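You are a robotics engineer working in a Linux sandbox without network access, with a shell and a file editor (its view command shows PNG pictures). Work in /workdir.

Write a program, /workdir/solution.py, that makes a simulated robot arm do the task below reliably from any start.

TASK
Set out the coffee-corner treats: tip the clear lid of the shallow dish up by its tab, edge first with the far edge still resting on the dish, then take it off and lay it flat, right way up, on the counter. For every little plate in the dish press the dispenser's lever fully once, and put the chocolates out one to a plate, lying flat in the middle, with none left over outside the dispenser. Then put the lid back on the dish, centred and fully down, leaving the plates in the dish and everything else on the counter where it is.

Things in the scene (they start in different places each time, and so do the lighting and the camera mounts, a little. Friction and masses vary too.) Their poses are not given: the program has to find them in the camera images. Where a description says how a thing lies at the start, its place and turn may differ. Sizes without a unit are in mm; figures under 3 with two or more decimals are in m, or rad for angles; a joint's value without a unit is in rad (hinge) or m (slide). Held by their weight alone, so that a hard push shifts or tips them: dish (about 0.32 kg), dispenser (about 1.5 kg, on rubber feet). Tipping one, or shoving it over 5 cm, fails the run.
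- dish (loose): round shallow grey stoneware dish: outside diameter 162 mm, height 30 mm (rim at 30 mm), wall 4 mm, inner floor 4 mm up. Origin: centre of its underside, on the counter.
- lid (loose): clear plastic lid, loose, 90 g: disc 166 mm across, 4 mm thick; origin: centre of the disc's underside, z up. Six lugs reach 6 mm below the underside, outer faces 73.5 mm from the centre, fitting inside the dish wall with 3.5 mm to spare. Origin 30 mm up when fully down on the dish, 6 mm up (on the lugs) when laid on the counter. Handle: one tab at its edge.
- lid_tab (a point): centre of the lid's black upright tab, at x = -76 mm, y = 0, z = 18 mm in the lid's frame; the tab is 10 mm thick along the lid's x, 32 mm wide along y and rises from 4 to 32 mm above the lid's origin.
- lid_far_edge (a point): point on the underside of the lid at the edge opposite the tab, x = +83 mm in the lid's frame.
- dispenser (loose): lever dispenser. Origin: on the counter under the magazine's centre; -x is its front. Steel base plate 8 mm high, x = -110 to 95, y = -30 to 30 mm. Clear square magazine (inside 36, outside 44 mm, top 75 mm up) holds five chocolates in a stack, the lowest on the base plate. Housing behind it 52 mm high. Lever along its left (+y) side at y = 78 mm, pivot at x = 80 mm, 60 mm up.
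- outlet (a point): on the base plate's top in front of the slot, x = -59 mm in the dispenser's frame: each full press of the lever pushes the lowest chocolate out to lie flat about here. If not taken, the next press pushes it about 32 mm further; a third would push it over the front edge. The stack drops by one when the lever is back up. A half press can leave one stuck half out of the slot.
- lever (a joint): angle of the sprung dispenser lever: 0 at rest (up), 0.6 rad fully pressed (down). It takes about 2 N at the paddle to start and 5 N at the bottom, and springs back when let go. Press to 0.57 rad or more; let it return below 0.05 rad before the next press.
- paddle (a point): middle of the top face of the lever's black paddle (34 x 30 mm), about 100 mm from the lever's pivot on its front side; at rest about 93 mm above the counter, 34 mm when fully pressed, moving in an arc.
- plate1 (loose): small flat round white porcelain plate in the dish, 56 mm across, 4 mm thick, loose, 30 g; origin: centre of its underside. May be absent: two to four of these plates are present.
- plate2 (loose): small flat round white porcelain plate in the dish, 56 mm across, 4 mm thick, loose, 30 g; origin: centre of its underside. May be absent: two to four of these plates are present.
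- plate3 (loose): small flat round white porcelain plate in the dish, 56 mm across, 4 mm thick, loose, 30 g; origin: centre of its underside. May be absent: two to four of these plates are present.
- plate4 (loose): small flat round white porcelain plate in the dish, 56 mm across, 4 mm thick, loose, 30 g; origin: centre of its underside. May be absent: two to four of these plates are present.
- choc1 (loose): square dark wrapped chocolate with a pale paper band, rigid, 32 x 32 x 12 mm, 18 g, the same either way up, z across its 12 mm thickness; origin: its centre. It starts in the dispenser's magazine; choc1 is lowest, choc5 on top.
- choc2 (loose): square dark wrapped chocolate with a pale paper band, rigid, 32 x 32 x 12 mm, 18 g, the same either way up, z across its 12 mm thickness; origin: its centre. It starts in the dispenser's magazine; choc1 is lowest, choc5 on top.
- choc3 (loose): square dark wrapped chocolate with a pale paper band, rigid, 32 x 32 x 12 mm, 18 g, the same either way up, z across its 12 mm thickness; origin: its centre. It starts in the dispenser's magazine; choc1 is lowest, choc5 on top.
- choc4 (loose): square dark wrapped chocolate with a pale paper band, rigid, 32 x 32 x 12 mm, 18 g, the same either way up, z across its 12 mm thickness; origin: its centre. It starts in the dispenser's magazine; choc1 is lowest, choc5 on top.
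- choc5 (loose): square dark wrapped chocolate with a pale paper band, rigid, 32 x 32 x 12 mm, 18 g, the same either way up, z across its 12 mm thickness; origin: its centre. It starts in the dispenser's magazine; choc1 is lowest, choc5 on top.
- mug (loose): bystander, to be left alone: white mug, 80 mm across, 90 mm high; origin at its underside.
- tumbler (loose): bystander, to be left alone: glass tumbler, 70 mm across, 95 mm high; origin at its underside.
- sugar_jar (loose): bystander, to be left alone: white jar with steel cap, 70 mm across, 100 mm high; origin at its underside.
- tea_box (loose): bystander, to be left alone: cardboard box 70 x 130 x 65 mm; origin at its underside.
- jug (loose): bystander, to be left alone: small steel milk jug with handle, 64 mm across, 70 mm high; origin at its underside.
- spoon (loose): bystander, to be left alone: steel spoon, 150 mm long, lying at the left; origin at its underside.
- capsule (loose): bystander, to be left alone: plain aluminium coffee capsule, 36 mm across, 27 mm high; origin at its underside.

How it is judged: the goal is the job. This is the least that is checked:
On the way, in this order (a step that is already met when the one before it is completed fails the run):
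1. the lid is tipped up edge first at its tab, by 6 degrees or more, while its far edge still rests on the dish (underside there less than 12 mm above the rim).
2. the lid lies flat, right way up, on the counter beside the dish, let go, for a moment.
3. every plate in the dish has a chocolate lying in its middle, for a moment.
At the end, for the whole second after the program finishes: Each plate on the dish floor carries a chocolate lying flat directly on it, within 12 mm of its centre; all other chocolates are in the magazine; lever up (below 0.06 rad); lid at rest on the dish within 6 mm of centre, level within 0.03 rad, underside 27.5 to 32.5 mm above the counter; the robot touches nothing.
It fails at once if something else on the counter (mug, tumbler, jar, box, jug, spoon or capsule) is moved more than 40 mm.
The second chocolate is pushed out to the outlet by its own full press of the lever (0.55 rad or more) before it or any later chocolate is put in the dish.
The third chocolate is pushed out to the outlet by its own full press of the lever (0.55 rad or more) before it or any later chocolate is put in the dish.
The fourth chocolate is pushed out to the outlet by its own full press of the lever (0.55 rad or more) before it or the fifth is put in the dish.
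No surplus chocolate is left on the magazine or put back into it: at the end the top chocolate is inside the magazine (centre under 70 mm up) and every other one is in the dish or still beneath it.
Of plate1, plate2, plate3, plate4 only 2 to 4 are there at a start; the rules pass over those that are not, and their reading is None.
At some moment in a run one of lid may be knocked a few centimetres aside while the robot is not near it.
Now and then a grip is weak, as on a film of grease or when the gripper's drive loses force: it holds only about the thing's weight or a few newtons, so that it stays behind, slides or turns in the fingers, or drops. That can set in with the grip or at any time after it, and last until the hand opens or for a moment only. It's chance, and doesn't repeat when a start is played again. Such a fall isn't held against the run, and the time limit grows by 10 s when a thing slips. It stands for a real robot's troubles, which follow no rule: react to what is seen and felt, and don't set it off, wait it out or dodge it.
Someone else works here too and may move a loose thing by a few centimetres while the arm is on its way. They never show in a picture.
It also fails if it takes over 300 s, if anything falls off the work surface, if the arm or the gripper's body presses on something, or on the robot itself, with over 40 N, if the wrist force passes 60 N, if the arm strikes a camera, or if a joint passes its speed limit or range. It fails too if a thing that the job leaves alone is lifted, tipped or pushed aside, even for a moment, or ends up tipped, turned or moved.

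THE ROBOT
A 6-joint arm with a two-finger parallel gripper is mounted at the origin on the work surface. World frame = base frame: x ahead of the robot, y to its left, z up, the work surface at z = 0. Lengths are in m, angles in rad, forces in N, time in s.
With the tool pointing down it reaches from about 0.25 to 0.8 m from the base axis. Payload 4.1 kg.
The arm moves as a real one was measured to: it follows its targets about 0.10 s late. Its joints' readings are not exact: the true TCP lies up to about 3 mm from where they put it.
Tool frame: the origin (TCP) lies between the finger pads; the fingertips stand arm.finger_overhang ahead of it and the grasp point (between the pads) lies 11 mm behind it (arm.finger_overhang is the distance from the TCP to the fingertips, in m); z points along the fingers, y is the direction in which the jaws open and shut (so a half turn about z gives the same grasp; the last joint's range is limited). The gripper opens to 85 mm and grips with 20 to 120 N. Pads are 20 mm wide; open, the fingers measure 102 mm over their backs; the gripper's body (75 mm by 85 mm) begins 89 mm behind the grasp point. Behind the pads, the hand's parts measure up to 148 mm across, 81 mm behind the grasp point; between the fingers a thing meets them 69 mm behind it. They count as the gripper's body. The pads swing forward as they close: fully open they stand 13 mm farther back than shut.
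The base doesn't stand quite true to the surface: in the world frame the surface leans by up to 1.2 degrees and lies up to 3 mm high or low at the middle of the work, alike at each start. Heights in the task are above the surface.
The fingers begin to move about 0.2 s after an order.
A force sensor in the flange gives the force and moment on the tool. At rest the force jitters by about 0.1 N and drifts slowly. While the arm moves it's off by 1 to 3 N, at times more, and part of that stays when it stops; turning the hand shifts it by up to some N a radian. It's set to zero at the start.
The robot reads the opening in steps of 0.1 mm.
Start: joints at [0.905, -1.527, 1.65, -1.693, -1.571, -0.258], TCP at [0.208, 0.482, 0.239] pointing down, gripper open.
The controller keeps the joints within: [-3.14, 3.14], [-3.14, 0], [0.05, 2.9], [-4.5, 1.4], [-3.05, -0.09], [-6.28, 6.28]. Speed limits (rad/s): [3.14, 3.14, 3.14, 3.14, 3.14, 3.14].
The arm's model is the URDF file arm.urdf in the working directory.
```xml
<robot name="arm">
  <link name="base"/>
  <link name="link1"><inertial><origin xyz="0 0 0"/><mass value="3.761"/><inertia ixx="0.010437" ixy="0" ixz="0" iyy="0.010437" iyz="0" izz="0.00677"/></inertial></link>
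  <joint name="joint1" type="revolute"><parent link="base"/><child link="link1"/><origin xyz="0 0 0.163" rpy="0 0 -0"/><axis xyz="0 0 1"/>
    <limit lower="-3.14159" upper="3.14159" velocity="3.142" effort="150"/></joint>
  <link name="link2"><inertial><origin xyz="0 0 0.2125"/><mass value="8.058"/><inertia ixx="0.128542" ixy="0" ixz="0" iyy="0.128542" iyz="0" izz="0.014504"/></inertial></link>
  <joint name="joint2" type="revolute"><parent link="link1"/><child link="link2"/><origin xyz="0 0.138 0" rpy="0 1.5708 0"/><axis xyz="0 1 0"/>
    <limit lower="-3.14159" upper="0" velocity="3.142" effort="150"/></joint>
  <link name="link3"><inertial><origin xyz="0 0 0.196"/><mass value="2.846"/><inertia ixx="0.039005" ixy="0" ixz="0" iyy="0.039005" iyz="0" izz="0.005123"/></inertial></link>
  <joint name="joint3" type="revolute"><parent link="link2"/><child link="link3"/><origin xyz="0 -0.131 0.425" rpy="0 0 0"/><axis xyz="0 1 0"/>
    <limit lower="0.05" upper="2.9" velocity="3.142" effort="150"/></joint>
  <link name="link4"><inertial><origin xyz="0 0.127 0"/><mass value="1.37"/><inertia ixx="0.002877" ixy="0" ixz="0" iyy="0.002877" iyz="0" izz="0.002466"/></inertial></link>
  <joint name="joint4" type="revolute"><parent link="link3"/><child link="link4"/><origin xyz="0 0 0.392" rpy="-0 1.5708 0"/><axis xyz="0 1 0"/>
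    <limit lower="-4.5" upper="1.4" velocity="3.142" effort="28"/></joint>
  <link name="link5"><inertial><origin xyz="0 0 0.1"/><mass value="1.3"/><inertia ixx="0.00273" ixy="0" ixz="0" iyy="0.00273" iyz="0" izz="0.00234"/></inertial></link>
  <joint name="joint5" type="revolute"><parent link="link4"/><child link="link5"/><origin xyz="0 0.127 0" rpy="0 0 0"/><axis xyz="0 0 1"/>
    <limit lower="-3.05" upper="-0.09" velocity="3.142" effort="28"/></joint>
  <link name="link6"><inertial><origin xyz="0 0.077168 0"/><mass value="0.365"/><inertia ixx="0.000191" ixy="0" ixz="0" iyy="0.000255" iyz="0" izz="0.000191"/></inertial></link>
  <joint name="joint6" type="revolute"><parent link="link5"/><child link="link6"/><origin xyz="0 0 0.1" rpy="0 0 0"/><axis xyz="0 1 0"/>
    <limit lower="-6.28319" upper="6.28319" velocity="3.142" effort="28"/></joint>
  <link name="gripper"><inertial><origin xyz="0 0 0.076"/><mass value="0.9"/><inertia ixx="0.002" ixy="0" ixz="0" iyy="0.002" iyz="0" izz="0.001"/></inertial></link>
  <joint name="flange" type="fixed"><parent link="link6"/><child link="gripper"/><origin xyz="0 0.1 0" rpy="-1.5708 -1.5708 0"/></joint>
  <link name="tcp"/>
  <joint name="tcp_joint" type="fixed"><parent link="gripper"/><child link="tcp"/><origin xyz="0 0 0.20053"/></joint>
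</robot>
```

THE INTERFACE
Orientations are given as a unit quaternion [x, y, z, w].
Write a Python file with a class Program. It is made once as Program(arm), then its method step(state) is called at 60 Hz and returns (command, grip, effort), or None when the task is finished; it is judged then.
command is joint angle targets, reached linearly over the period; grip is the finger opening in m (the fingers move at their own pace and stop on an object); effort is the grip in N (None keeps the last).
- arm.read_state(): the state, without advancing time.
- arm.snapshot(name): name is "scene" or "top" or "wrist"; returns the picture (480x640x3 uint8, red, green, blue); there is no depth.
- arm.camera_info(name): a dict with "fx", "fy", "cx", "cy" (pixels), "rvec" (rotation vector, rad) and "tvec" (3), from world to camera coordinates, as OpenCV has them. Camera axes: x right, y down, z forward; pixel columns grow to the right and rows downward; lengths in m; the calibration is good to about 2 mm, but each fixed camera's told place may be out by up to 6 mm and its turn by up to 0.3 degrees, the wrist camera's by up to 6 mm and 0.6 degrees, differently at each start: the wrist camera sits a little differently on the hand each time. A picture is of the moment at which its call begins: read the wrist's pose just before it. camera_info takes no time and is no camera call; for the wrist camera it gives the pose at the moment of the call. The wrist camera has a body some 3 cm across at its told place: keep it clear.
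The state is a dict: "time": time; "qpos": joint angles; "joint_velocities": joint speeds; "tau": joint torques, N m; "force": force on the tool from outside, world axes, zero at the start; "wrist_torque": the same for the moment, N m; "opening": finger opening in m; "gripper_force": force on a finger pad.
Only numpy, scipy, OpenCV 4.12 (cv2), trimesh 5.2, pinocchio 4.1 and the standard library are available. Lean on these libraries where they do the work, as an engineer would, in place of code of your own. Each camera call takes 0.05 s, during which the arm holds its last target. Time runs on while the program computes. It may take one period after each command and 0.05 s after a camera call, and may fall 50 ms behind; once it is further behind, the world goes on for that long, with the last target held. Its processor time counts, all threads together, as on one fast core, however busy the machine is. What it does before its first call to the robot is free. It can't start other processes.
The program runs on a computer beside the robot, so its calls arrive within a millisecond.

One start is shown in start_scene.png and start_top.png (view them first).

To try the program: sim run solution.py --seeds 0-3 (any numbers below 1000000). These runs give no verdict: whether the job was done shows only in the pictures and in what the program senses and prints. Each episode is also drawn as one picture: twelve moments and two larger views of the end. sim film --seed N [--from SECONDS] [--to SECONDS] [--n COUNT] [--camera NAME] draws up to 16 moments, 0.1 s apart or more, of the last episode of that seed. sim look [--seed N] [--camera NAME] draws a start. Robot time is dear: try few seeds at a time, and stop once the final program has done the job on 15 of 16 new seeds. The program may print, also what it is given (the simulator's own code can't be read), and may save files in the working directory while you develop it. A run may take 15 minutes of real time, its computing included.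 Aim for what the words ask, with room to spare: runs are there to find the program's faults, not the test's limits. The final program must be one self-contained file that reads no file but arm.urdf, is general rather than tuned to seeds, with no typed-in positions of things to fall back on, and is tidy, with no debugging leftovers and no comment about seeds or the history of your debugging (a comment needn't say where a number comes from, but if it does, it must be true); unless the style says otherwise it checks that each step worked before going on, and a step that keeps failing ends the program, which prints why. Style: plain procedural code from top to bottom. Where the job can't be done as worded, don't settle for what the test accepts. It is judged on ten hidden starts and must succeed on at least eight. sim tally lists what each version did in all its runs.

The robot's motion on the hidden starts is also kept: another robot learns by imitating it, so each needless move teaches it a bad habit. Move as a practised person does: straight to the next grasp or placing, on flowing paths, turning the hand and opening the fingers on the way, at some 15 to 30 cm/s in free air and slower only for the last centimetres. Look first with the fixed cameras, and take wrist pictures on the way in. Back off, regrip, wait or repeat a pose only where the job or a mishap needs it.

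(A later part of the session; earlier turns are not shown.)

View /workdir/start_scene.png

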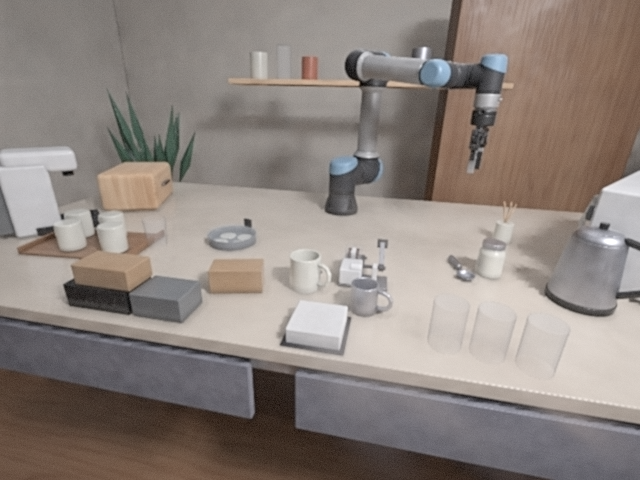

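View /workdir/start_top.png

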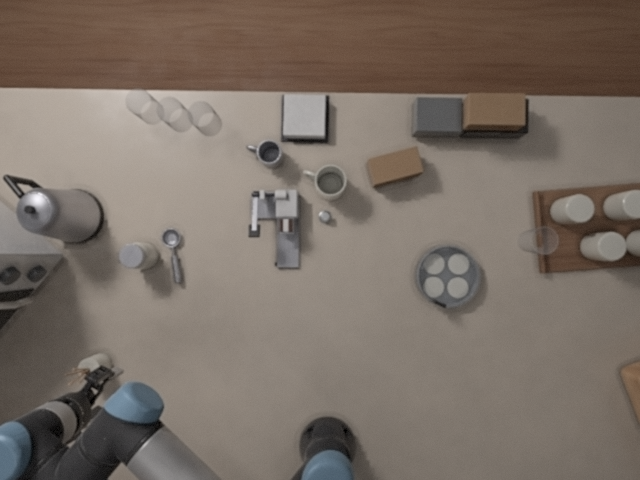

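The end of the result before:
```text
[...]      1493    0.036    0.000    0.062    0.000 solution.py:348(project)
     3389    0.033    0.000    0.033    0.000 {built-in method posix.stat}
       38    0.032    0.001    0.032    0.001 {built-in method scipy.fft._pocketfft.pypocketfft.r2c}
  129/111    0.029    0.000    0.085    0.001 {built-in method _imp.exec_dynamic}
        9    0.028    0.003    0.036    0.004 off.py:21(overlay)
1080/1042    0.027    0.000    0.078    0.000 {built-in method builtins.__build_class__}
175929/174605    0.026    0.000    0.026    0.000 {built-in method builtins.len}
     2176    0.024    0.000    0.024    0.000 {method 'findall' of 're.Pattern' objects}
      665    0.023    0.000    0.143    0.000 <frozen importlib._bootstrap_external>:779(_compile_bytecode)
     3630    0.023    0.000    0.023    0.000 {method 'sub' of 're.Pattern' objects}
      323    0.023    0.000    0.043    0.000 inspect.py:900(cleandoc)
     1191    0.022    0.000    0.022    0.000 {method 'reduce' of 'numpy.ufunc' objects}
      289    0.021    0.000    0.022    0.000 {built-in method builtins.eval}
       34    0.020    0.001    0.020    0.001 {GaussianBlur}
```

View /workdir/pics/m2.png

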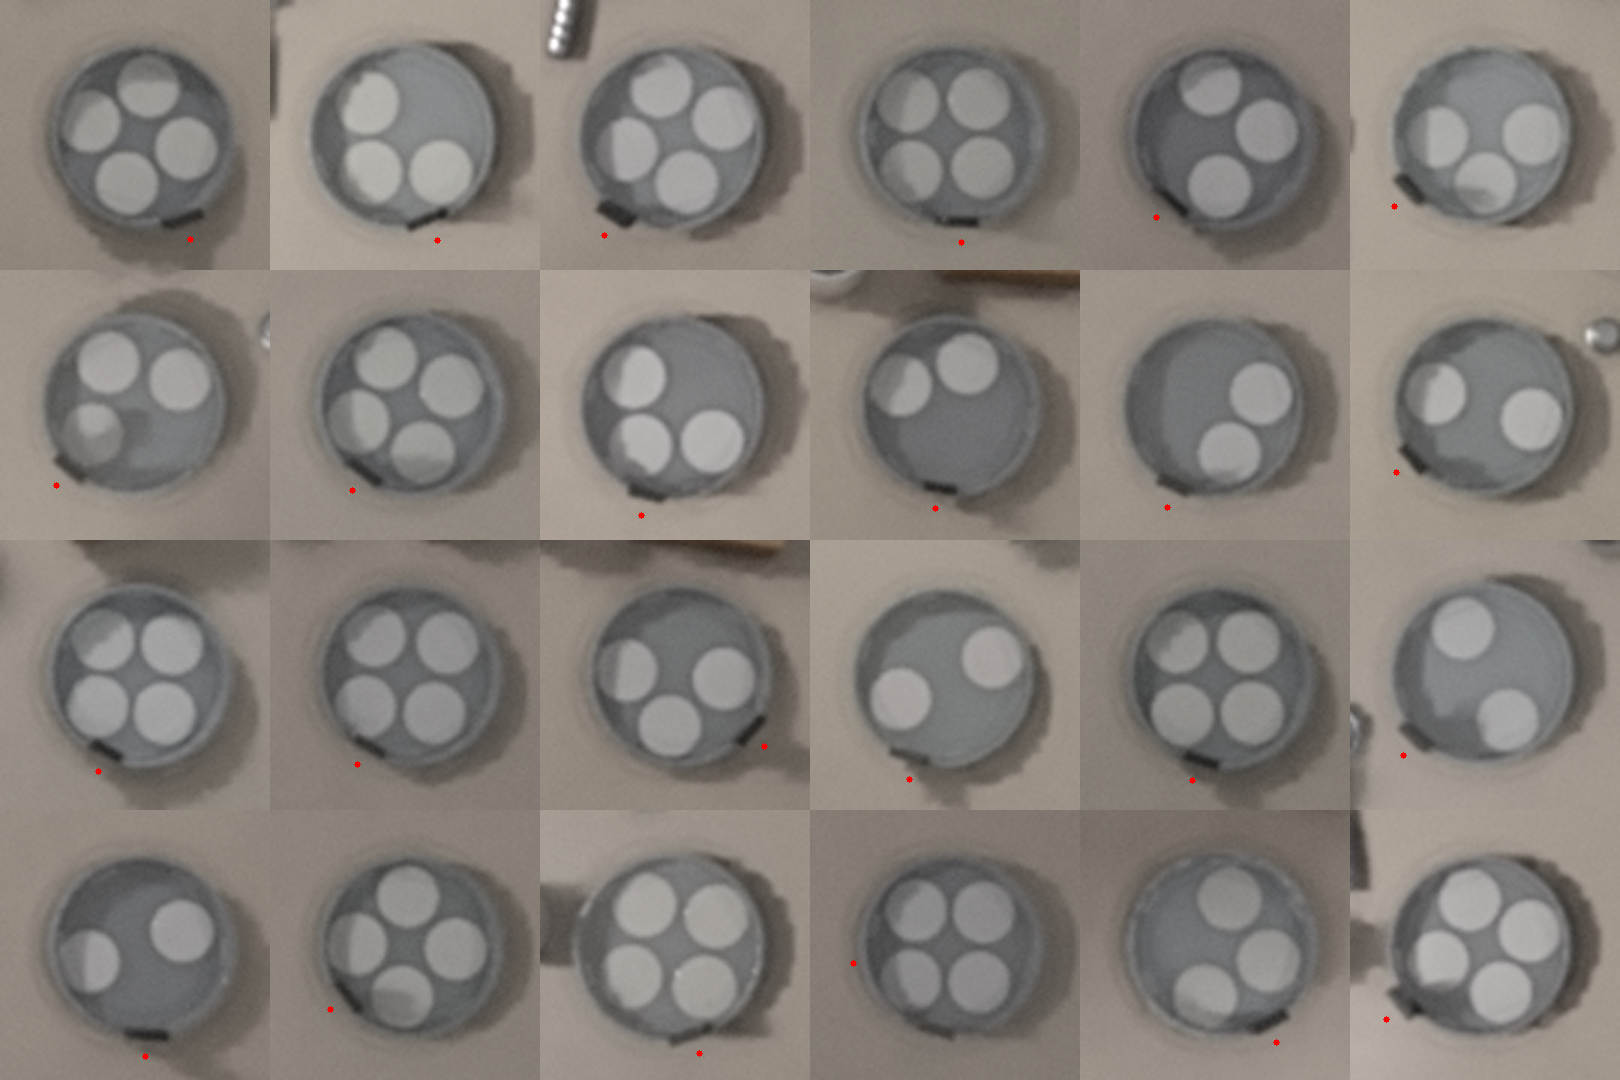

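```bash
cd /workdir/dev; cat > t8.py <<'E'
from off import *
from itertools import product
A=np.radians(np.arange(-180,180,3));D=[]
groups=[so.box_mm((-78,-74),(-11,0,11),(24,)),so.box_mm((-71,),(-27,27),(30,)),so.box_mm((-88,),(-10,0,10),(32,)),so.box_mm((-62,),(-10,0,10),(20,)),so.box_mm((-80,),(-11,0,11),(28,)),so.box_mm((-76,),(-27,27),(28,))]
for i,s in enumerate(S):
    so.set_up_arm(Arm(s));so.survey();v=so.take_picture('top');y=scene.lid[5] if i!=21 else -.1
    lids=[scene.dish+so.make_pose(z=.03,yaw=a) for a in A]
    D.append((y,[[so.sample(im,np.array([so.project(v,so.placed(l,g)) for l in lids])) for g in groups] for im in (v.light,v.cool)]))
R=[]
for k,c,t,wt,wo,wi in product((0,1,2,3),(0,4),(1,5),(0,.5,1),(0,.3,.6),(0,.3)):
    m=[]
    for y,(L,C) in D:
        f=[k*b-a for a,b in zip(L,C)]
        sc=f[c].mean(1)-wt*f[t].max(1)-wo*f[2].mean(1)-wi*f[3].mean(1);near=abs(A-y)<.3
        m.append((sc[near].max()-sc[~near].max())/(sc[near].max()-np.median(sc)))
    R.append((round(min(m),2),round(np.mean(m),2),k,c,t,wt,wo,wi))
for r in sorted(R)[::-1][:12]: print(r)
E
python3 t8.py | sed 's/np.float[0-9]*//g'
```

```text
((0.16), (0.54), 0, 4, 5, 0, 0.6, 0)
((0.16), (0.54), 0, 4, 1, 0, 0.6, 0)
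((0.13), (0.54), 0, 0, 5, 0, 0.6, 0)
((0.13), (0.54), 0, 0, 1, 0, 0.6, 0)
((0.12), (0.61), 0, 0, 5, 0, 0, 0)
((0.12), (0.61), 0, 0, 1, 0, 0, 0)
((0.12), (0.57), 0, 0, 5, 0, 0.3, 0)
((0.12), (0.57), 0, 0, 1, 0, 0.3, 0)
((0.12), (0.51), 1, 0, 5, 0, 0.6, 0)
((0.12), (0.51), 1, 0, 1, 0, 0.6, 0)
((0.12), (0.48), 2, 0, 5, 0, 0.6, 0)
((0.12), (0.48), 2, 0, 1, 0, 0.6, 0)
```

```bash
cd /workdir/dev; cat > t9.py <<'E'
from off import *
A=np.radians(np.arange(-180,180,3));out=[]
for i,s in enumerate(S):
    so.set_up_arm(Arm(s));so.survey();v=so.take_picture('top');w=so.take_picture('scene');y=scene.lid[5] if i!=21 else -.1
    lids=[scene.dish+so.make_pose(z=.03,yaw=a) for a in A]
    def L(v,g,d=0): return so.sample(v.light,np.array([so.project(v,so.placed(l,g)+d) for l in lids])).mean(1)
    top=-L(v,so.box_mm((-78,-74),(-11,0,11),(24,)))+.3*L(v,so.box_mm((-88,),(-10,0,10),(32,)))
    side=np.max([-L(w,so.box_mm((-76,),(-9,0,9),(14,24)),np.array([0,dy,dz])) for dy in (-.01,-.005,0,.005,.01) for dz in (-.005,0,.005)],0)
    near=abs(A-y)<.4
    print(i,[round(float(sc[near].max()-sc[~near].max()),2) for sc in (top,side,top+side)],round(A[(top+side).argmax()]-y,2))
    c=so.project(w,scene.dish[:3]).round().astype(int);o=cv2.resize(s['scene'][0][c[1]-45:c[1]+15,c[0]-45:c[0]+45],None,fx=3,fy=3,interpolation=cv2.INTER_CUBIC)
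    for q in so.project(w,so.placed(scene.dish+so.make_pose(z=.03,yaw=y),so.box_mm((-76,),(0,),(18,)))): cv2.circle(o,tuple(((q-c+45.5)*3).astype(int)),2,(255,0,0),-1)
    out.append(o)
save('m2.png',mosaic(out,6))
E
python3 t9.py
```

View /workdir/pics/m2.png

```text
0 [0.3, 0.21, 0.59] 0.05
1 [0.57, 0.47, 1.13] 0.0
2 [0.62, 0.81, 1.55] 0.0
3 [0.33, 0.34, 0.6] -0.1
4 [0.35, 0.22, 0.54] 0.0
5 [0.45, 0.52, 0.97] -0.05
6 [0.32, 0.5, 0.93] 0.0
7 [0.34, 0.12, 0.58] 0.0
8 [0.36, 0.58, 1.09] 0.0
9 [0.29, 0.59, 0.91] 0.0
10 [0.3, 0.24, 0.63] 0.0
11 [0.49, 0.44, 1.0] 0.0
12 [0.3, 0.23, 0.79] -0.05
13 [0.25, 0.18, 0.49] 0.0
14 [0.37, 0.3, 0.82] 0.0
15 [0.26, 0.72, 1.0] -0.05
16 [0.31, 0.08, 0.5] 0.0
17 [0.31, 0.78, 1.17] 0.0
18 [0.33, 0.58, 1.0] 0.0
19 [0.34, 0.19, 0.61] 0.0
20 [0.23, 0.21, 0.75] 0.05
21 [0.07, -0.02, 0.01] -0.37
22 [0.44, 0.68, 1.12] 0.0
23 [0.28, 0.37, 0.81] 0.0
```

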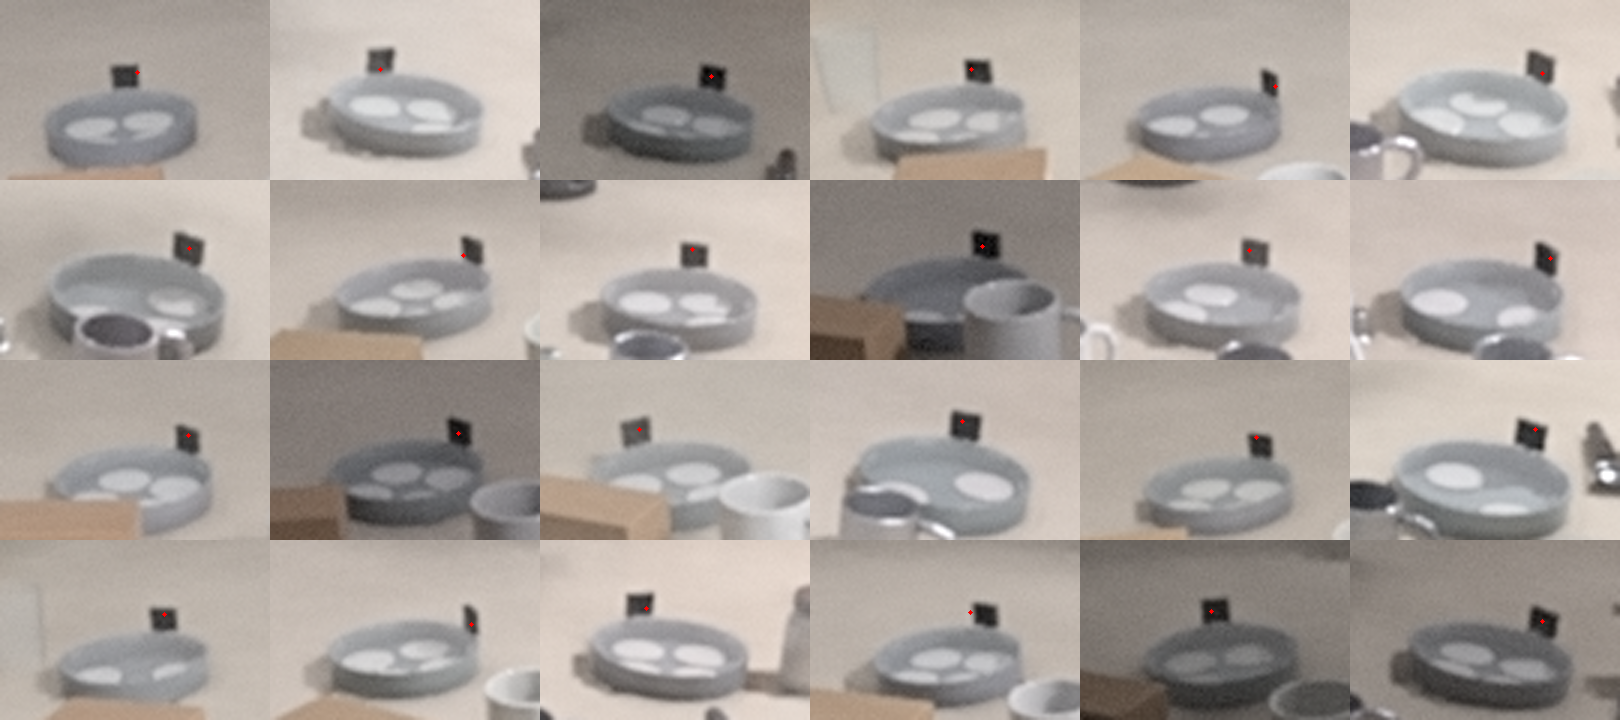

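```bash
cd /workdir; python3 - <<'E'
s=open('solution.py').read()
a=s.index("    lids = [scene.dish + make_pose(z=RIM");b=s.index("    bare = ")
s=s[:a]+"    find_tab_on_dish(view, take_picture(\"scene\"))\n\n"+s[b:]
s=s.replace("def survey():",'''def find_tab_on_dish(top, side):
    """Turn the lid on the dish to where both fixed cameras see something dark at its tab."""
    lids = [scene.dish + make_pose(z=RIM, yaw=yaw) for yaw in np.radians(np.arange(-180, 180, 3))]

    def light(view, spots, shifts=((0, 0, 0),)):
        points = np.array([placed(lid, spots) for lid in lids])
        return np.min([sample(view.light, project(view, points + shift)).mean(axis=1) for shift in shifts], axis=0)

    on_top = light(top, box_mm((-78, -74), (-11, 0, 11), (24,)))
    outside = light(top, box_mm((-88,), (-10, 0, 10), (32,)))
    on_face = light(side, box_mm((-76,), (-9, 0, 9), (14, 24)), box_mm((0,), range(-10, 11, 5), (-5, 0, 5)))
    scene.lid = lids[np.argmin(on_top - 0.3 * outside + on_face)]


def survey():''')
a=s.index("def see_lid(");b=s.index("def floor_under")
s=s[:a]+'''def see_lid(view, radius=0.06, turn=0.8):
    """Find the clear lid by its black tab: where it was, or else wherever a tab shows nearby."""
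    def fits(lid):
        pose = compose(lid, make_pose(x=TAB_X))
        outlines = [(-view.light, 0.1, silhouette(view, TAB - [TAB_X, 0, 0], pose))]
        pose, agreement = fit_edges(view, outlines, pose, [0.005, 0.005, 0.0005, 0, 0, 0.12], (14, 8, 4, 2))
        if agreement > 0.65:
            scene.lid = resting_lid(compose(pose, make_pose(x=-TAB_X)))
        return agreement > 0.65

    if fits(scene.lid):
        return True
    middle, eye = placed(scene.lid, [TAB_X, 0, 0.024]), np.linalg.inv(view.matrix)[:3, 3]
    yaws = scene.lid[5] + np.arange(-turn, turn + 0.01, 0.2)
    for contrast, tab in match(view, -view.light, tab_shape, 0.03, middle, radius, middle[2], 0.002, yaws, count=3):
        height = placed(resting_lid(compose(tab, make_pose(x=-TAB_X))), [TAB_X, 0, 0.024])[2]
        tab[:3] = eye + (tab[:3] - eye) * (eye[2] - height) / (eye[2] - tab[2])
        if contrast > 0.2 and fits(resting_lid(compose(tab, make_pose(x=-TAB_X)))):
            return True
    return False


'''+s[b:]
open('solution.py','w').write(s)
E
cat > dev/hook.py <<'E'


# ======== development logging, appended by dev/run.sh
import pickle as _pk, time as _tm, os as _os
_id = f"{_tm.time_ns() % 10**12}"
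_f = open(f"/workdir/data/run_{_id}.pkl", "wb")
def _put(*r): _pk.dump(r, _f); _f.flush()
class _Arm:
    def __init__(s, a): s.a = a; s.finger_overhang = a.finger_overhang; s.read_state = a.read_state
    def camera_info(s, n): s.ci = s.a.camera_info(n); s.st = s.a.read_state(); return s.ci
    def snapshot(s, n):
        im = s.a.snapshot(n)
        _put("pic", n, im, s.ci, s.st, robot.held and dict(vars(robot.held)), robot.camera_fix, {k: v for k, v in vars(scene).items() if k not in ("free", "bystanders")})
        return im
_fit = fit_edges
def fit_edges(view, outlines, guess, *a, **k):
    r = _fit(view, outlines, guess, *a, **k)
    _put("fit", [project(view, placed(r[0], e)) for _, _, e in outlines], r, __import__("sys")._getframe(1).f_code.co_name)
    return r
def _trace(name):
    g = globals()[name]
    def w(*a, **k):
        _put("ev", robot.state["time"], ">" + name, [x for x in a if isinstance(x, float)])
        r = yield from g(*a, **k)
        _put("ev", robot.state["time"], "<" + name, (r, robot.goal.copy()))
        return r
    globals()[name] = w
for _n in "grip_lid tip_lid set_lid_down press_lever pick_choc put_choc touch_down grasp approach look_around lower_to".split():
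    if _n in globals(): _trace(_n)
_P = Program
class Program(_P):
    def __init__(s, arm):
        print("log", _id); _P.__init__(s, _Arm(arm))
    def step(s, st):
        r = _P.step(s, st)
        _put("st", st, target_at(robot.clock), hand_now(), robot.grip)
        return r
E
cat > dev/run.sh <<'E'
#!/bin/bash
cd /workdir; cat solution.py dev/hook.py > logged.py
sim run logged.py --seeds $1 | tee /tmp/out.txt
awk '/^seed [0-9]+:/{s=$2; sub(":","",s)} /log [0-9]+/{system("mv data/run_" $NF ".pkl data/seed_" s ".pkl")}' /tmp/out.txt
E
chmod +x dev/run.sh
cat > dev/show.py <<'E'
from common import *
import sys
def load(seed):
    f=open(f'/workdir/data/seed_{seed}.pkl','rb');R=[]
    while True:
        try: R.append(pickle.load(f))
        except Exception: return R
def pictures(R):
    out=[]
    for r in R:
        if r[0]=='pic': out.append([r,[]])
        if r[0]=='fit': out[-1][1].append(r)
    return out
def tile(p,fits,k=1):
    o=cv2.resize(p[2],None,fx=k,fy=k,interpolation=cv2.INTER_CUBIC)
    for f in fits:
        for e in f[1]:
            for a,b in (e+.5)*k-.5: cv2.line(o,tuple((a*16).astype(int)),tuple((b*16).astype(int)),(0,255,0) if f[2][1]>.6 else (255,0,0),1,cv2.LINE_AA,4)
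    cv2.putText(o,f"{p[4]['time']:.2f} "+' '.join(f'{f[2][1]:.2f}' for f in fits[:8]),(5,20),0,.6,(255,255,0),2)
    return o
if __name__=='__main__':
    R=load(sys.argv[1]);t0,t1=map(float,sys.argv[2:4]) if len(sys.argv)>2 else (0,999);t=0
    for r in R:
        if r[0]=='st':
            if r[1]['time']-t>.075 and t0<t<t1: print(f"   gap {r[1]['time']-t:.2f} at {t:.2f}")
            t=r[1]['time']
        if not t0<=t<=t1: continue
        if r[0]=='ev' and (r[2][0]=='<' or 'touch' in r[2]) and 'lower' not in r[2]: print(f'{r[1]:.2f}',r[2],r[3])
        if r[0]=='fit' and r[3] not in('see_plates','<listcomp>','calibrate_wrist_camera'): print('      ',r[3],r[2][0],round(r[2][1],2))
    T=[tile(*p) for p in pictures(R) if t0<=p[0][4]['time']<=t1 and p[0][4]['time']>.5]
    for n in range(0,len(T),12): save(f'w{n//12}.png',cv2.resize(mosaic(T[n:n+12],4),None,fx=.78,fy=.78,interpolation=cv2.INTER_AREA))
E
dev/run.sh 1; cd dev; python3 show.py 1 | sed 's/np.float64//g;s/array//g'
```

```text
seed 1: ran (80.23 s)
  peaks (forces smoothed over 0.04 s; joint_speed as a share of its limit): {'wrist_N': 14.32, 'joint_speed': 0.43}; upsets: ['lid knocked at 43.4 s']
  printed:
    log 809126615704
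    the lid is not seated
    giving up: the lid's tab cannot be gripped
seed 1 drawn, picture: /workdir/pics/film_27_1.png
1 run
       see_dish [ 0.4753 -0.2864 -0.0001  0.      0.      0.    ] 0.97
       see_dispenser [ 0.437   0.2639 -0.0003  0.      0.     -0.0443] 0.86
       see_dish [ 0.4828 -0.2929  0.0027  0.      0.      0.    ] 0.59
       fits [ 0.4127 -0.3202  0.03    0.      0.      0.3505] 0.54
       fits [ 0.4127 -0.3202  0.03    0.      0.      0.3496] 0.54
       see_dish [ 0.4838 -0.2927  0.0005  0.      0.      0.    ] 0.87
       fits [ 0.4125 -0.3183  0.03    0.      0.      0.3602] 0.63
       fits [ 0.4124 -0.3183  0.03    0.      0.      0.3618] 0.65
       fits [ 0.4575 -0.2875  0.033   0.      0.      0.7314] 0.1
       fits [ 0.4413 -0.3689  0.033   0.      0.      1.3248] 0.16
       see_dish [ 0.4838 -0.2924  0.0004  0.      0.      0.    ] 0.76
       fits [ 0.4108 -0.3186  0.0299  0.      0.      0.2726] 0.45
       fits [ 0.4108 -0.3187  0.0299  0.      0.      0.2744] 0.46
       fits [ 0.451  -0.2806  0.033   0.      0.      0.4758] 0.22
       fits [ 0.4331 -0.3663  0.033   0.      0.      1.226 ] 0.11
3.98 <approach (False, ([ 0.39  , -0.2763,  0.129 ,  0.    ,  0.    , -1.2043]))
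       fits [ 0.3989 -0.2765  0.033   0.      0.      0.4053] 0.07
       fits [ 0.4126 -0.319   0.03    0.      0.      0.2532] 0.47
       fits [ 0.4991 -0.2285  0.0342 -0.0145  0.1964  1.1761] 0.18
       fits [ 0.5285 -0.3422  0.033   0.      0.      1.1663] 0.19
       fits [ 0.3901 -0.2763  0.033   0.      0.      0.367 ] 0.0
       fits [ 0.4022 -0.3091  0.033   0.      0.      0.3484] 0.92
6.58 <look_around (True, ([ 0.336 ,  0.0979,  0.25  ,  0.    ,  0.    , -1.2042]))
       see_dish [ 0.4854 -0.2929  0.0024  0.      0.      0.    ] 0.82
       fits [ 0.4082 -0.3079  0.033   0.      0.      0.3915] 0.44
       fits [ 0.4126 -0.3199  0.033   0.      0.      0.344 ] 0.92
       see_dish [ 0.4837 -0.2928  0.0004  0.      0.      0.    ] 0.86
       fits [ 0.412  -0.3185  0.03    0.      0.      0.3328] 0.65
       fits [ 0.412  -0.3185  0.03    0.      0.      0.3328] 0.65
       fits [ 0.4381 -0.3733  0.033   0.      0.      1.1041] 0.31
       fits [ 0.4546 -0.2846  0.033   0.      0.      0.6643] 0.17
       see_dish [ 0.4836 -0.2925  0.0005  0.      0.      0.    ] 0.76
       fits [ 0.412  -0.318   0.0299  0.      0.      0.3391] 0.67
       see_dish [ 0.4838 -0.2928  0.0005  0.      0.      0.    ] 0.86
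       fits [ 0.4122 -0.3185  0.03    0.      0.      0.3385] 0.66
9.08 <approach (True, ([ 0.4122, -0.3185,  0.089 ,  0.    ,  0.    , -1.2323]))
10.13 <grasp (True, ([ 0.4122, -0.3185,  0.039 ,  0.    ,  0.    , -1.2323]))
10.13 <grip_lid (None, ([ 0.4122, -0.3185,  0.039 ,  0.    ,  0.    , -1.2323]))
10.83 <tip_lid (None, ([ 0.4179, -0.3165,  0.0741, -0.2269,  0.    , -1.2323]))
11.92 <approach (True, ([ 0.2603, -0.1532,  0.045 ,  0.    ,  0.    , -1.2323]))
11.92 >touch_down [(0.015000000000000001), 0.003, 0.1, 0.01]
12.65 <touch_down ((0.015138665677798379), ([ 0.2603, -0.1532,  0.0151,  0.    ,  0.    , -1.2323]))
13.27 <set_lid_down ((0.0001386656777983778), ([ 0.2603, -0.1532,  0.0651,  0.    ,  0.    , -1.2323]))
       fits [ 0.2599 -0.1525  0.0058  0.      0.      0.3138] 0.75
       see_dispenser [ 0.4136  0.2594  0.0014  0.      0.     -0.0368] 0.64
       see_dispenser [ 0.4451  0.2583 -0.0003  0.      0.     -0.0367] 0.77
       see_dispenser [ 0.4455  0.2579 -0.0004  0.      0.     -0.0399] 0.8
15.58 <approach (True, ([ 0.4306,  0.3366,  0.123 ,  0.    ,  0.    , -0.0399]))
15.58 >touch_down [0.0365, 0.005, 0.1, 0.02]
16.90 <touch_down ((0.03564728927166609), ([ 0.4306,  0.3366,  0.0356,  0.    ,  0.    , -0.0399]))
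17.23 <press_lever (np.True_, ([ 0.4306,  0.3366,  0.075 ,  0.    ,  0.    , -0.0399]))
       find_chocs [ 0.3848  0.2598  0.0136  0.      0.     -0.0359] 0.77
17.97 <approach (True, ([ 0.3848,  0.2598,  0.088 ,  0.    ,  0.    , -0.0359]))
19.02 <grasp (True, ([ 0.3848,  0.2598,  0.011 ,  0.    ,  0.    , -0.0359]))
19.02 <pick_choc (True, ([ 0.3848,  0.2598,  0.011 ,  0.    ,  0.    , -0.0359]))
       see_dish [ 0.4852 -0.2942  0.0018  0.      0.      0.    ] 1.0
       see_dish [ 0.483  -0.2925 -0.0006  0.      0.      0.    ] 0.54
22.17 <approach (True, ([ 0.4702, -0.3369,  0.056 ,  0.    ,  0.    , -1.1703]))
22.17 >touch_down [(0.011000000000000001), 0.003, 0.1, 0.01]
23.03 <touch_down ((0.011308532357550652), ([ 0.4702, -0.3369,  0.0113,  0.    ,  0.    , -1.1703]))
       find_chocs [ 0.4702 -0.3359  0.0139  0.      0.      1.9757] 0.56
23.73 <put_choc (np.True_, ([ 0.4702, -0.3369,  0.0713,  0.    ,  0.    , -1.1703]))
       see_dispenser [0.4535 0.2666 0.0005 0.     0.     0.1677] 0.14
       see_dispenser [ 0.4446  0.2574 -0.0004  0.      0.     -0.0406] 0.72
26.42 <approach (True, ([ 0.4298,  0.336 ,  0.123 ,  0.    ,  0.    , -0.0406]))
26.42 >touch_down [0.0365, 0.005, 0.1, 0.02]
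27.75 <touch_down ((0.03531581646777969), ([ 0.4298,  0.336 ,  0.0353,  0.    ,  0.    , -0.0406]))
28.08 <press_lever (np.True_, ([ 0.4298,  0.336 ,  0.075 ,  0.    ,  0.    , -0.0406]))
       find_chocs [ 0.3861  0.2597  0.0136  0.      0.     -0.0396] 0.81
28.82 <approach (True, ([ 0.3861,  0.2597,  0.088 ,  0.    ,  0.    , -0.0396]))
29.87 <grasp (True, ([ 0.3861,  0.2597,  0.011 ,  0.    ,  0.    , -0.0396]))
29.87 <pick_choc (True, ([ 0.3861,  0.2597,  0.011 ,  0.    ,  0.    , -0.0396]))
       see_dish [ 0.4854 -0.2955  0.0015  0.      0.      0.    ] 0.88
       see_dish [ 0.4828 -0.2949  0.0005  0.      0.      0.    ] 0.9
32.70 <approach (True, ([ 0.5271, -0.3061,  0.056 ,  0.    ,  0.    , -0.0396]))
32.70 >touch_down [(0.011000000000000001), 0.003, 0.1, 0.01]
34.00 <touch_down (None, ([ 0.5271, -0.3061,  0.008 ,  0.    ,  0.    , -0.0396]))
       find_chocs [ 0.5275 -0.306   0.0133  0.      0.     -0.0413] 0.65
34.70 <put_choc (np.True_, ([ 0.5271, -0.3061,  0.068 ,  0.    ,  0.    , -0.0396]))
       see_dispenser [ 0.437   0.2541 -0.001   0.      0.     -0.1069] 0.31
       see_dispenser [ 0.4443  0.257  -0.      0.      0.     -0.0464] 0.66
37.30 <approach (True, ([ 0.4299,  0.3357,  0.123 ,  0.    ,  0.    , -0.0464]))
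37.30 >touch_down [0.0365, 0.005, 0.1, 0.02]
38.62 <touch_down ((0.03559955188027645), ([ 0.4299,  0.3357,  0.0356,  0.    ,  0.    , -0.0464]))
38.95 <press_lever (np.True_, ([ 0.4299,  0.3357,  0.075 ,  0.    ,  0.    , -0.0464]))
       find_chocs [ 0.387   0.2597  0.0135  0.      0.     -0.0349] 0.9
39.68 <approach (True, ([ 0.387 ,  0.2597,  0.088 ,  0.    ,  0.    , -0.0349]))
40.73 <grasp (True, ([ 0.387 ,  0.2597,  0.011 ,  0.    ,  0.    , -0.0349]))
40.73 <pick_choc (True, ([ 0.387 ,  0.2597,  0.011 ,  0.    ,  0.    , -0.0349]))
       see_dish [ 0.4864 -0.2948  0.0029  0.      0.      0.    ] 0.72
       see_dish [ 0.4836 -0.2943  0.001   0.      0.      0.    ] 0.99
43.43 <approach (True, ([ 0.4401, -0.2838,  0.056 ,  0.    ,  0.    , -0.0349]))
43.43 >touch_down [(0.011000000000000001), 0.003, 0.1, 0.01]
44.30 <touch_down ((0.011322223376966735), ([ 0.4401, -0.2838,  0.0113,  0.    ,  0.    , -0.0349]))
       find_chocs [ 0.4393 -0.2836  0.0127  0.      0.     -0.0349] 0.77
45.00 <put_choc (np.True_, ([ 0.4401, -0.2838,  0.0713,  0.    ,  0.    , -0.0349]))
       see_dispenser [ 0.4434  0.258   0.0004  0.      0.     -0.0174] 0.6
       see_dispenser [ 0.4444  0.2571  0.      0.      0.     -0.045 ] 0.71
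47.50 <approach (True, ([ 0.4299,  0.3358,  0.123 ,  0.    ,  0.    , -0.045 ]))
47.50 >touch_down [0.0365, 0.005, 0.1, 0.02]
48.82 <touch_down ((0.03557606040108055), ([ 0.4299,  0.3358,  0.0356,  0.    ,  0.    , -0.045 ]))
49.15 <press_lever (np.True_, ([ 0.4299,  0.3358,  0.075 ,  0.    ,  0.    , -0.045 ]))
       find_chocs [ 0.3868  0.2598  0.0135  0.      0.     -0.0335] 0.9
49.88 <approach (True, ([ 0.3868,  0.2598,  0.088 ,  0.    ,  0.    , -0.0335]))
50.93 <grasp (True, ([ 0.3868,  0.2598,  0.011 ,  0.    ,  0.    , -0.0335]))
50.93 <pick_choc (True, ([ 0.3868,  0.2598,  0.011 ,  0.    ,  0.    , -0.0335]))
       see_dish [ 0.4869 -0.2954  0.0032  0.      0.      0.    ] 0.84
       see_dish [ 0.4841 -0.2948  0.0013  0.      0.      0.    ] 0.99
53.55 <approach (True, ([ 0.4968, -0.2515,  0.056 ,  0.    ,  0.    , -0.0335]))
53.55 >touch_down [(0.011000000000000001), 0.003, 0.1, 0.01]
54.42 <touch_down ((0.011320678873719774), ([ 0.4968, -0.2515,  0.0113,  0.    ,  0.    , -0.0335]))
       find_chocs [ 0.4961 -0.2512  0.0129  0.      0.     -0.0291] 0.85
55.12 <put_choc (np.True_, ([ 0.4968, -0.2515,  0.0713,  0.    ,  0.    , -0.0335]))
       fits [ 0.2599 -0.1525  0.006   0.      0.      0.3138] 0.0
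       fits [ 0.2314 -0.193   0.0059  0.      0.      0.3863] 0.78
       fits [ 0.2318 -0.1929  0.0059  0.      0.      0.3999] 0.56
       fits [ 0.2318 -0.1929  0.0059  0.      0.      0.3999] 0.56
       fits [ 0.2315 -0.1926  0.0059  0.      0.      0.336 ] 0.86
       fits [ 0.2313 -0.1925  0.0059  0.      0.      0.3425] 0.79
57.13 <approach (True, ([ 0.2313, -0.1925,  0.065 ,  0.    ,  0.    , -1.2283]))
58.18 <grasp (True, ([ 0.2313, -0.1925,  0.015 ,  0.    ,  0.    , -1.2283]))
58.18 <grip_lid (None, ([ 0.2313, -0.1925,  0.015 ,  0.    ,  0.    , -1.2283]))
       see_dish [ 0.4844 -0.292   0.0007  0.      0.      0.    ] 0.63
59.15 <approach (True, ([ 0.4128, -0.3175,  0.069 ,  0.    ,  0.    , -1.2283]))
59.15 >touch_down [(0.039), 0.003, 0.1, 0.01]
59.90 <touch_down ((0.0389642005139796), ([ 0.4128, -0.3175,  0.039 ,  0.    ,  0.    , -1.2283]))
60.52 <set_lid_down ((-3.579948602040056e-05), ([ 0.4128, -0.3175,  0.089 ,  0.    ,  0.    , -1.2283]))
       see_dish [ 0.4887 -0.2898 -0.0001  0.      0.      0.    ] 0.36
       see_dish [ 0.4882 -0.2896 -0.0011  0.      0.      0.    ] 0.36
       fits [ 0.4119 -0.318   0.03    0.      0.      0.333 ] 0.58
       fits [ 0.4119 -0.318   0.03    0.      0.      0.333 ] 0.58
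       fits [ 0.4322 -0.3684  0.033   0.      0.      0.9542] 0.26
       fits [ 0.4522 -0.2872  0.033   0.      0.      0.5111] 0.22
   gap 0.12 at 60.52
       see_dish [ 0.4841 -0.2921  0.0002  0.      0.      0.    ] 0.66
       fits [ 0.412  -0.318   0.03    0.      0.      0.3304] 0.59
       fits [ 0.412  -0.318   0.03    0.      0.      0.3304] 0.59
       fits [ 0.43   -0.3665  0.033   0.      0.      0.9368] 0.26
       fits [ 0.4521 -0.285   0.033   0.      0.      0.4912] 0.21
61.12 <approach (False, ([ 0.3994, -0.2798,  0.129 ,  0.    ,  0.    , -1.2283]))
       fits [ 0.3996 -0.2766  0.033   0.      0.      0.3444] 0.05
       fits [ 0.4133 -0.3185  0.03    0.      0.      0.3515] 0.61
       fits [ 0.4934 -0.2401  0.034  -0.015   0.1957  1.2113] 0.38
       fits [ 0.5336 -0.2843  0.0347 -0.0142  0.2     0.1122] 0.3
       fits [ 0.3969 -0.28    0.033   0.      0.      0.3478] 0.25
       fits [ 0.404  -0.3083  0.033   0.      0.      0.3218] 1.0
63.73 <look_around (True, ([ 0.3355,  0.0997,  0.25  ,  0.    ,  0.    , -1.2283]))
       see_dish [ 0.4868 -0.2928 -0.0003  0.      0.      0.    ] 0.93
       fits [ 0.415  -0.3183  0.033   0.      0.      0.3788] 0.71
       see_dish [ 0.4841 -0.2925 -0.0001  0.      0.      0.    ] 0.69
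       fits [ 0.4121 -0.3183  0.03    0.      0.      0.3417] 0.59
       fits [ 0.4121 -0.3183  0.03    0.      0.      0.3417] 0.59
       fits [ 0.4346 -0.3676  0.033   0.      0.      0.9822] 0.26
       see_dish [ 0.4854 -0.2912 -0.0024  0.      0.      0.    ] 0.54
       fits [ 0.4125 -0.3178  0.0299  0.      0.      0.3016] 0.52
       fits [ 0.4122 -0.318   0.0299  0.      0.      0.326 ] 0.58
       fits [ 0.4317 -0.3668  0.033   0.      0.      0.9444] 0.27
66.18 <approach (False, ([ 0.4003, -0.2811,  0.132 ,  0.    ,  0.    , -1.192 ]))
       fits [ 0.4016 -0.2806  0.033   0.      0.      0.3787] 0.02
       fits [ 0.4131 -0.3184  0.03    0.      0.      0.3429] 0.61
       fits [ 0.5337 -0.2844  0.0348 -0.0078  0.2008  0.1274] 0.3
       fits [ 0.4911 -0.24    0.0343 -0.0182  0.1976  1.2544] 0.29
       fits [ 0.3969 -0.2815  0.033   0.      0.      0.3767] 0.25
       fits [ 0.4045 -0.308   0.033   0.      0.      0.3624] 0.92
68.78 <look_around (True, ([ 0.3356,  0.0993,  0.25  ,  0.    ,  0.    , -1.1919]))
       see_dish [ 0.4864 -0.2929  0.0004  0.      0.      0.    ] 0.92
       fits [ 0.4107 -0.3074  0.033   0.      0.      0.4111] 0.44
       fits [ 0.4155 -0.319   0.03    0.      0.      0.3738] 0.92
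       see_dish [ 0.4841 -0.2924 -0.0002  0.      0.      0.    ] 0.69
       fits [ 0.4121 -0.3182  0.03    0.      0.      0.3371] 0.59
       fits [ 0.4121 -0.3182  0.03    0.      0.      0.3371] 0.59
       fits [ 0.4331 -0.3668  0.033   0.      0.      0.9818] 0.26
       see_dish [ 0.4851 -0.2914 -0.0018  0.      0.      0.    ] 0.68
       fits [ 0.4122 -0.318   0.0299  0.      0.      0.3097] 0.57
       fits [ 0.4122 -0.318   0.0299  0.      0.      0.3108] 0.57
       fits [ 0.4339 -0.368   0.033   0.      0.      0.9843] 0.25
71.23 <approach (False, ([ 0.4009, -0.2818,  0.132 ,  0.    ,  0.    , -1.197 ]))
       fits [ 0.4027 -0.2811  0.033   0.      0.      0.3122] 0.12
       fits [ 0.4132 -0.3186  0.03    0.      0.      0.3497] 0.61
       fits [ 0.4943 -0.241   0.0343 -0.0141  0.1972  1.2432] 0.4
       fits [ 0.5335 -0.2845  0.0351 -0.0106  0.2023  0.1238] 0.31
       fits [ 0.3968 -0.2823  0.033   0.      0.      0.3722] 0.25
       fits [ 0.4047 -0.3082  0.033   0.      0.      0.3551] 0.92
73.83 <look_around (True, ([ 0.3357,  0.0992,  0.25  ,  0.    ,  0.    , -1.1969]))
       see_dish [ 0.4863 -0.2929  0.0003  0.      0.      0.    ] 0.93
       fits [ 0.4111 -0.3083  0.033   0.      0.      0.3929] 0.5
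       fits [ 0.4153 -0.319   0.03    0.      0.      0.3528] 0.96
       see_dish [ 0.4842 -0.2924 -0.0002  0.      0.      0.    ] 0.7
       fits [ 0.4123 -0.3182  0.03    0.      0.      0.3208] 0.61
       fits [ 0.4123 -0.3182  0.03    0.      0.      0.3208] 0.61
       fits [ 0.4328 -0.367   0.033   0.      0.      0.9401] 0.31
       see_dish [ 0.4853 -0.2914 -0.0021  0.      0.      0.    ] 0.63
       fits [ 0.412  -0.3181  0.0299  0.      0.      0.3118] 0.58
       fits [ 0.412  -0.3181  0.0299  0.      0.      0.3134] 0.58
       fits [ 0.4339 -0.3682  0.033   0.      0.      0.9936] 0.27
76.28 <approach (False, ([ 0.4015, -0.2815,  0.132 ,  0.    ,  0.    , -1.218 ]))
       fits [ 0.4037 -0.279   0.033   0.      0.      0.2709] 0.09
       fits [ 0.4132 -0.3185  0.03    0.      0.      0.3533] 0.61
       fits [ 0.5335 -0.2845  0.035  -0.0127  0.2018  0.117 ] 0.27
       fits [ 0.4915 -0.24    0.0343 -0.0184  0.1975  1.2408] 0.33
       fits [ 0.397  -0.2822  0.033   0.      0.      0.3536] 0.25
       fits [ 0.4041 -0.308   0.033   0.      0.      0.3331] 1.0
78.88 <look_around (True, ([ 0.3355,  0.0996,  0.25  ,  0.    ,  0.    , -1.218 ]))
```

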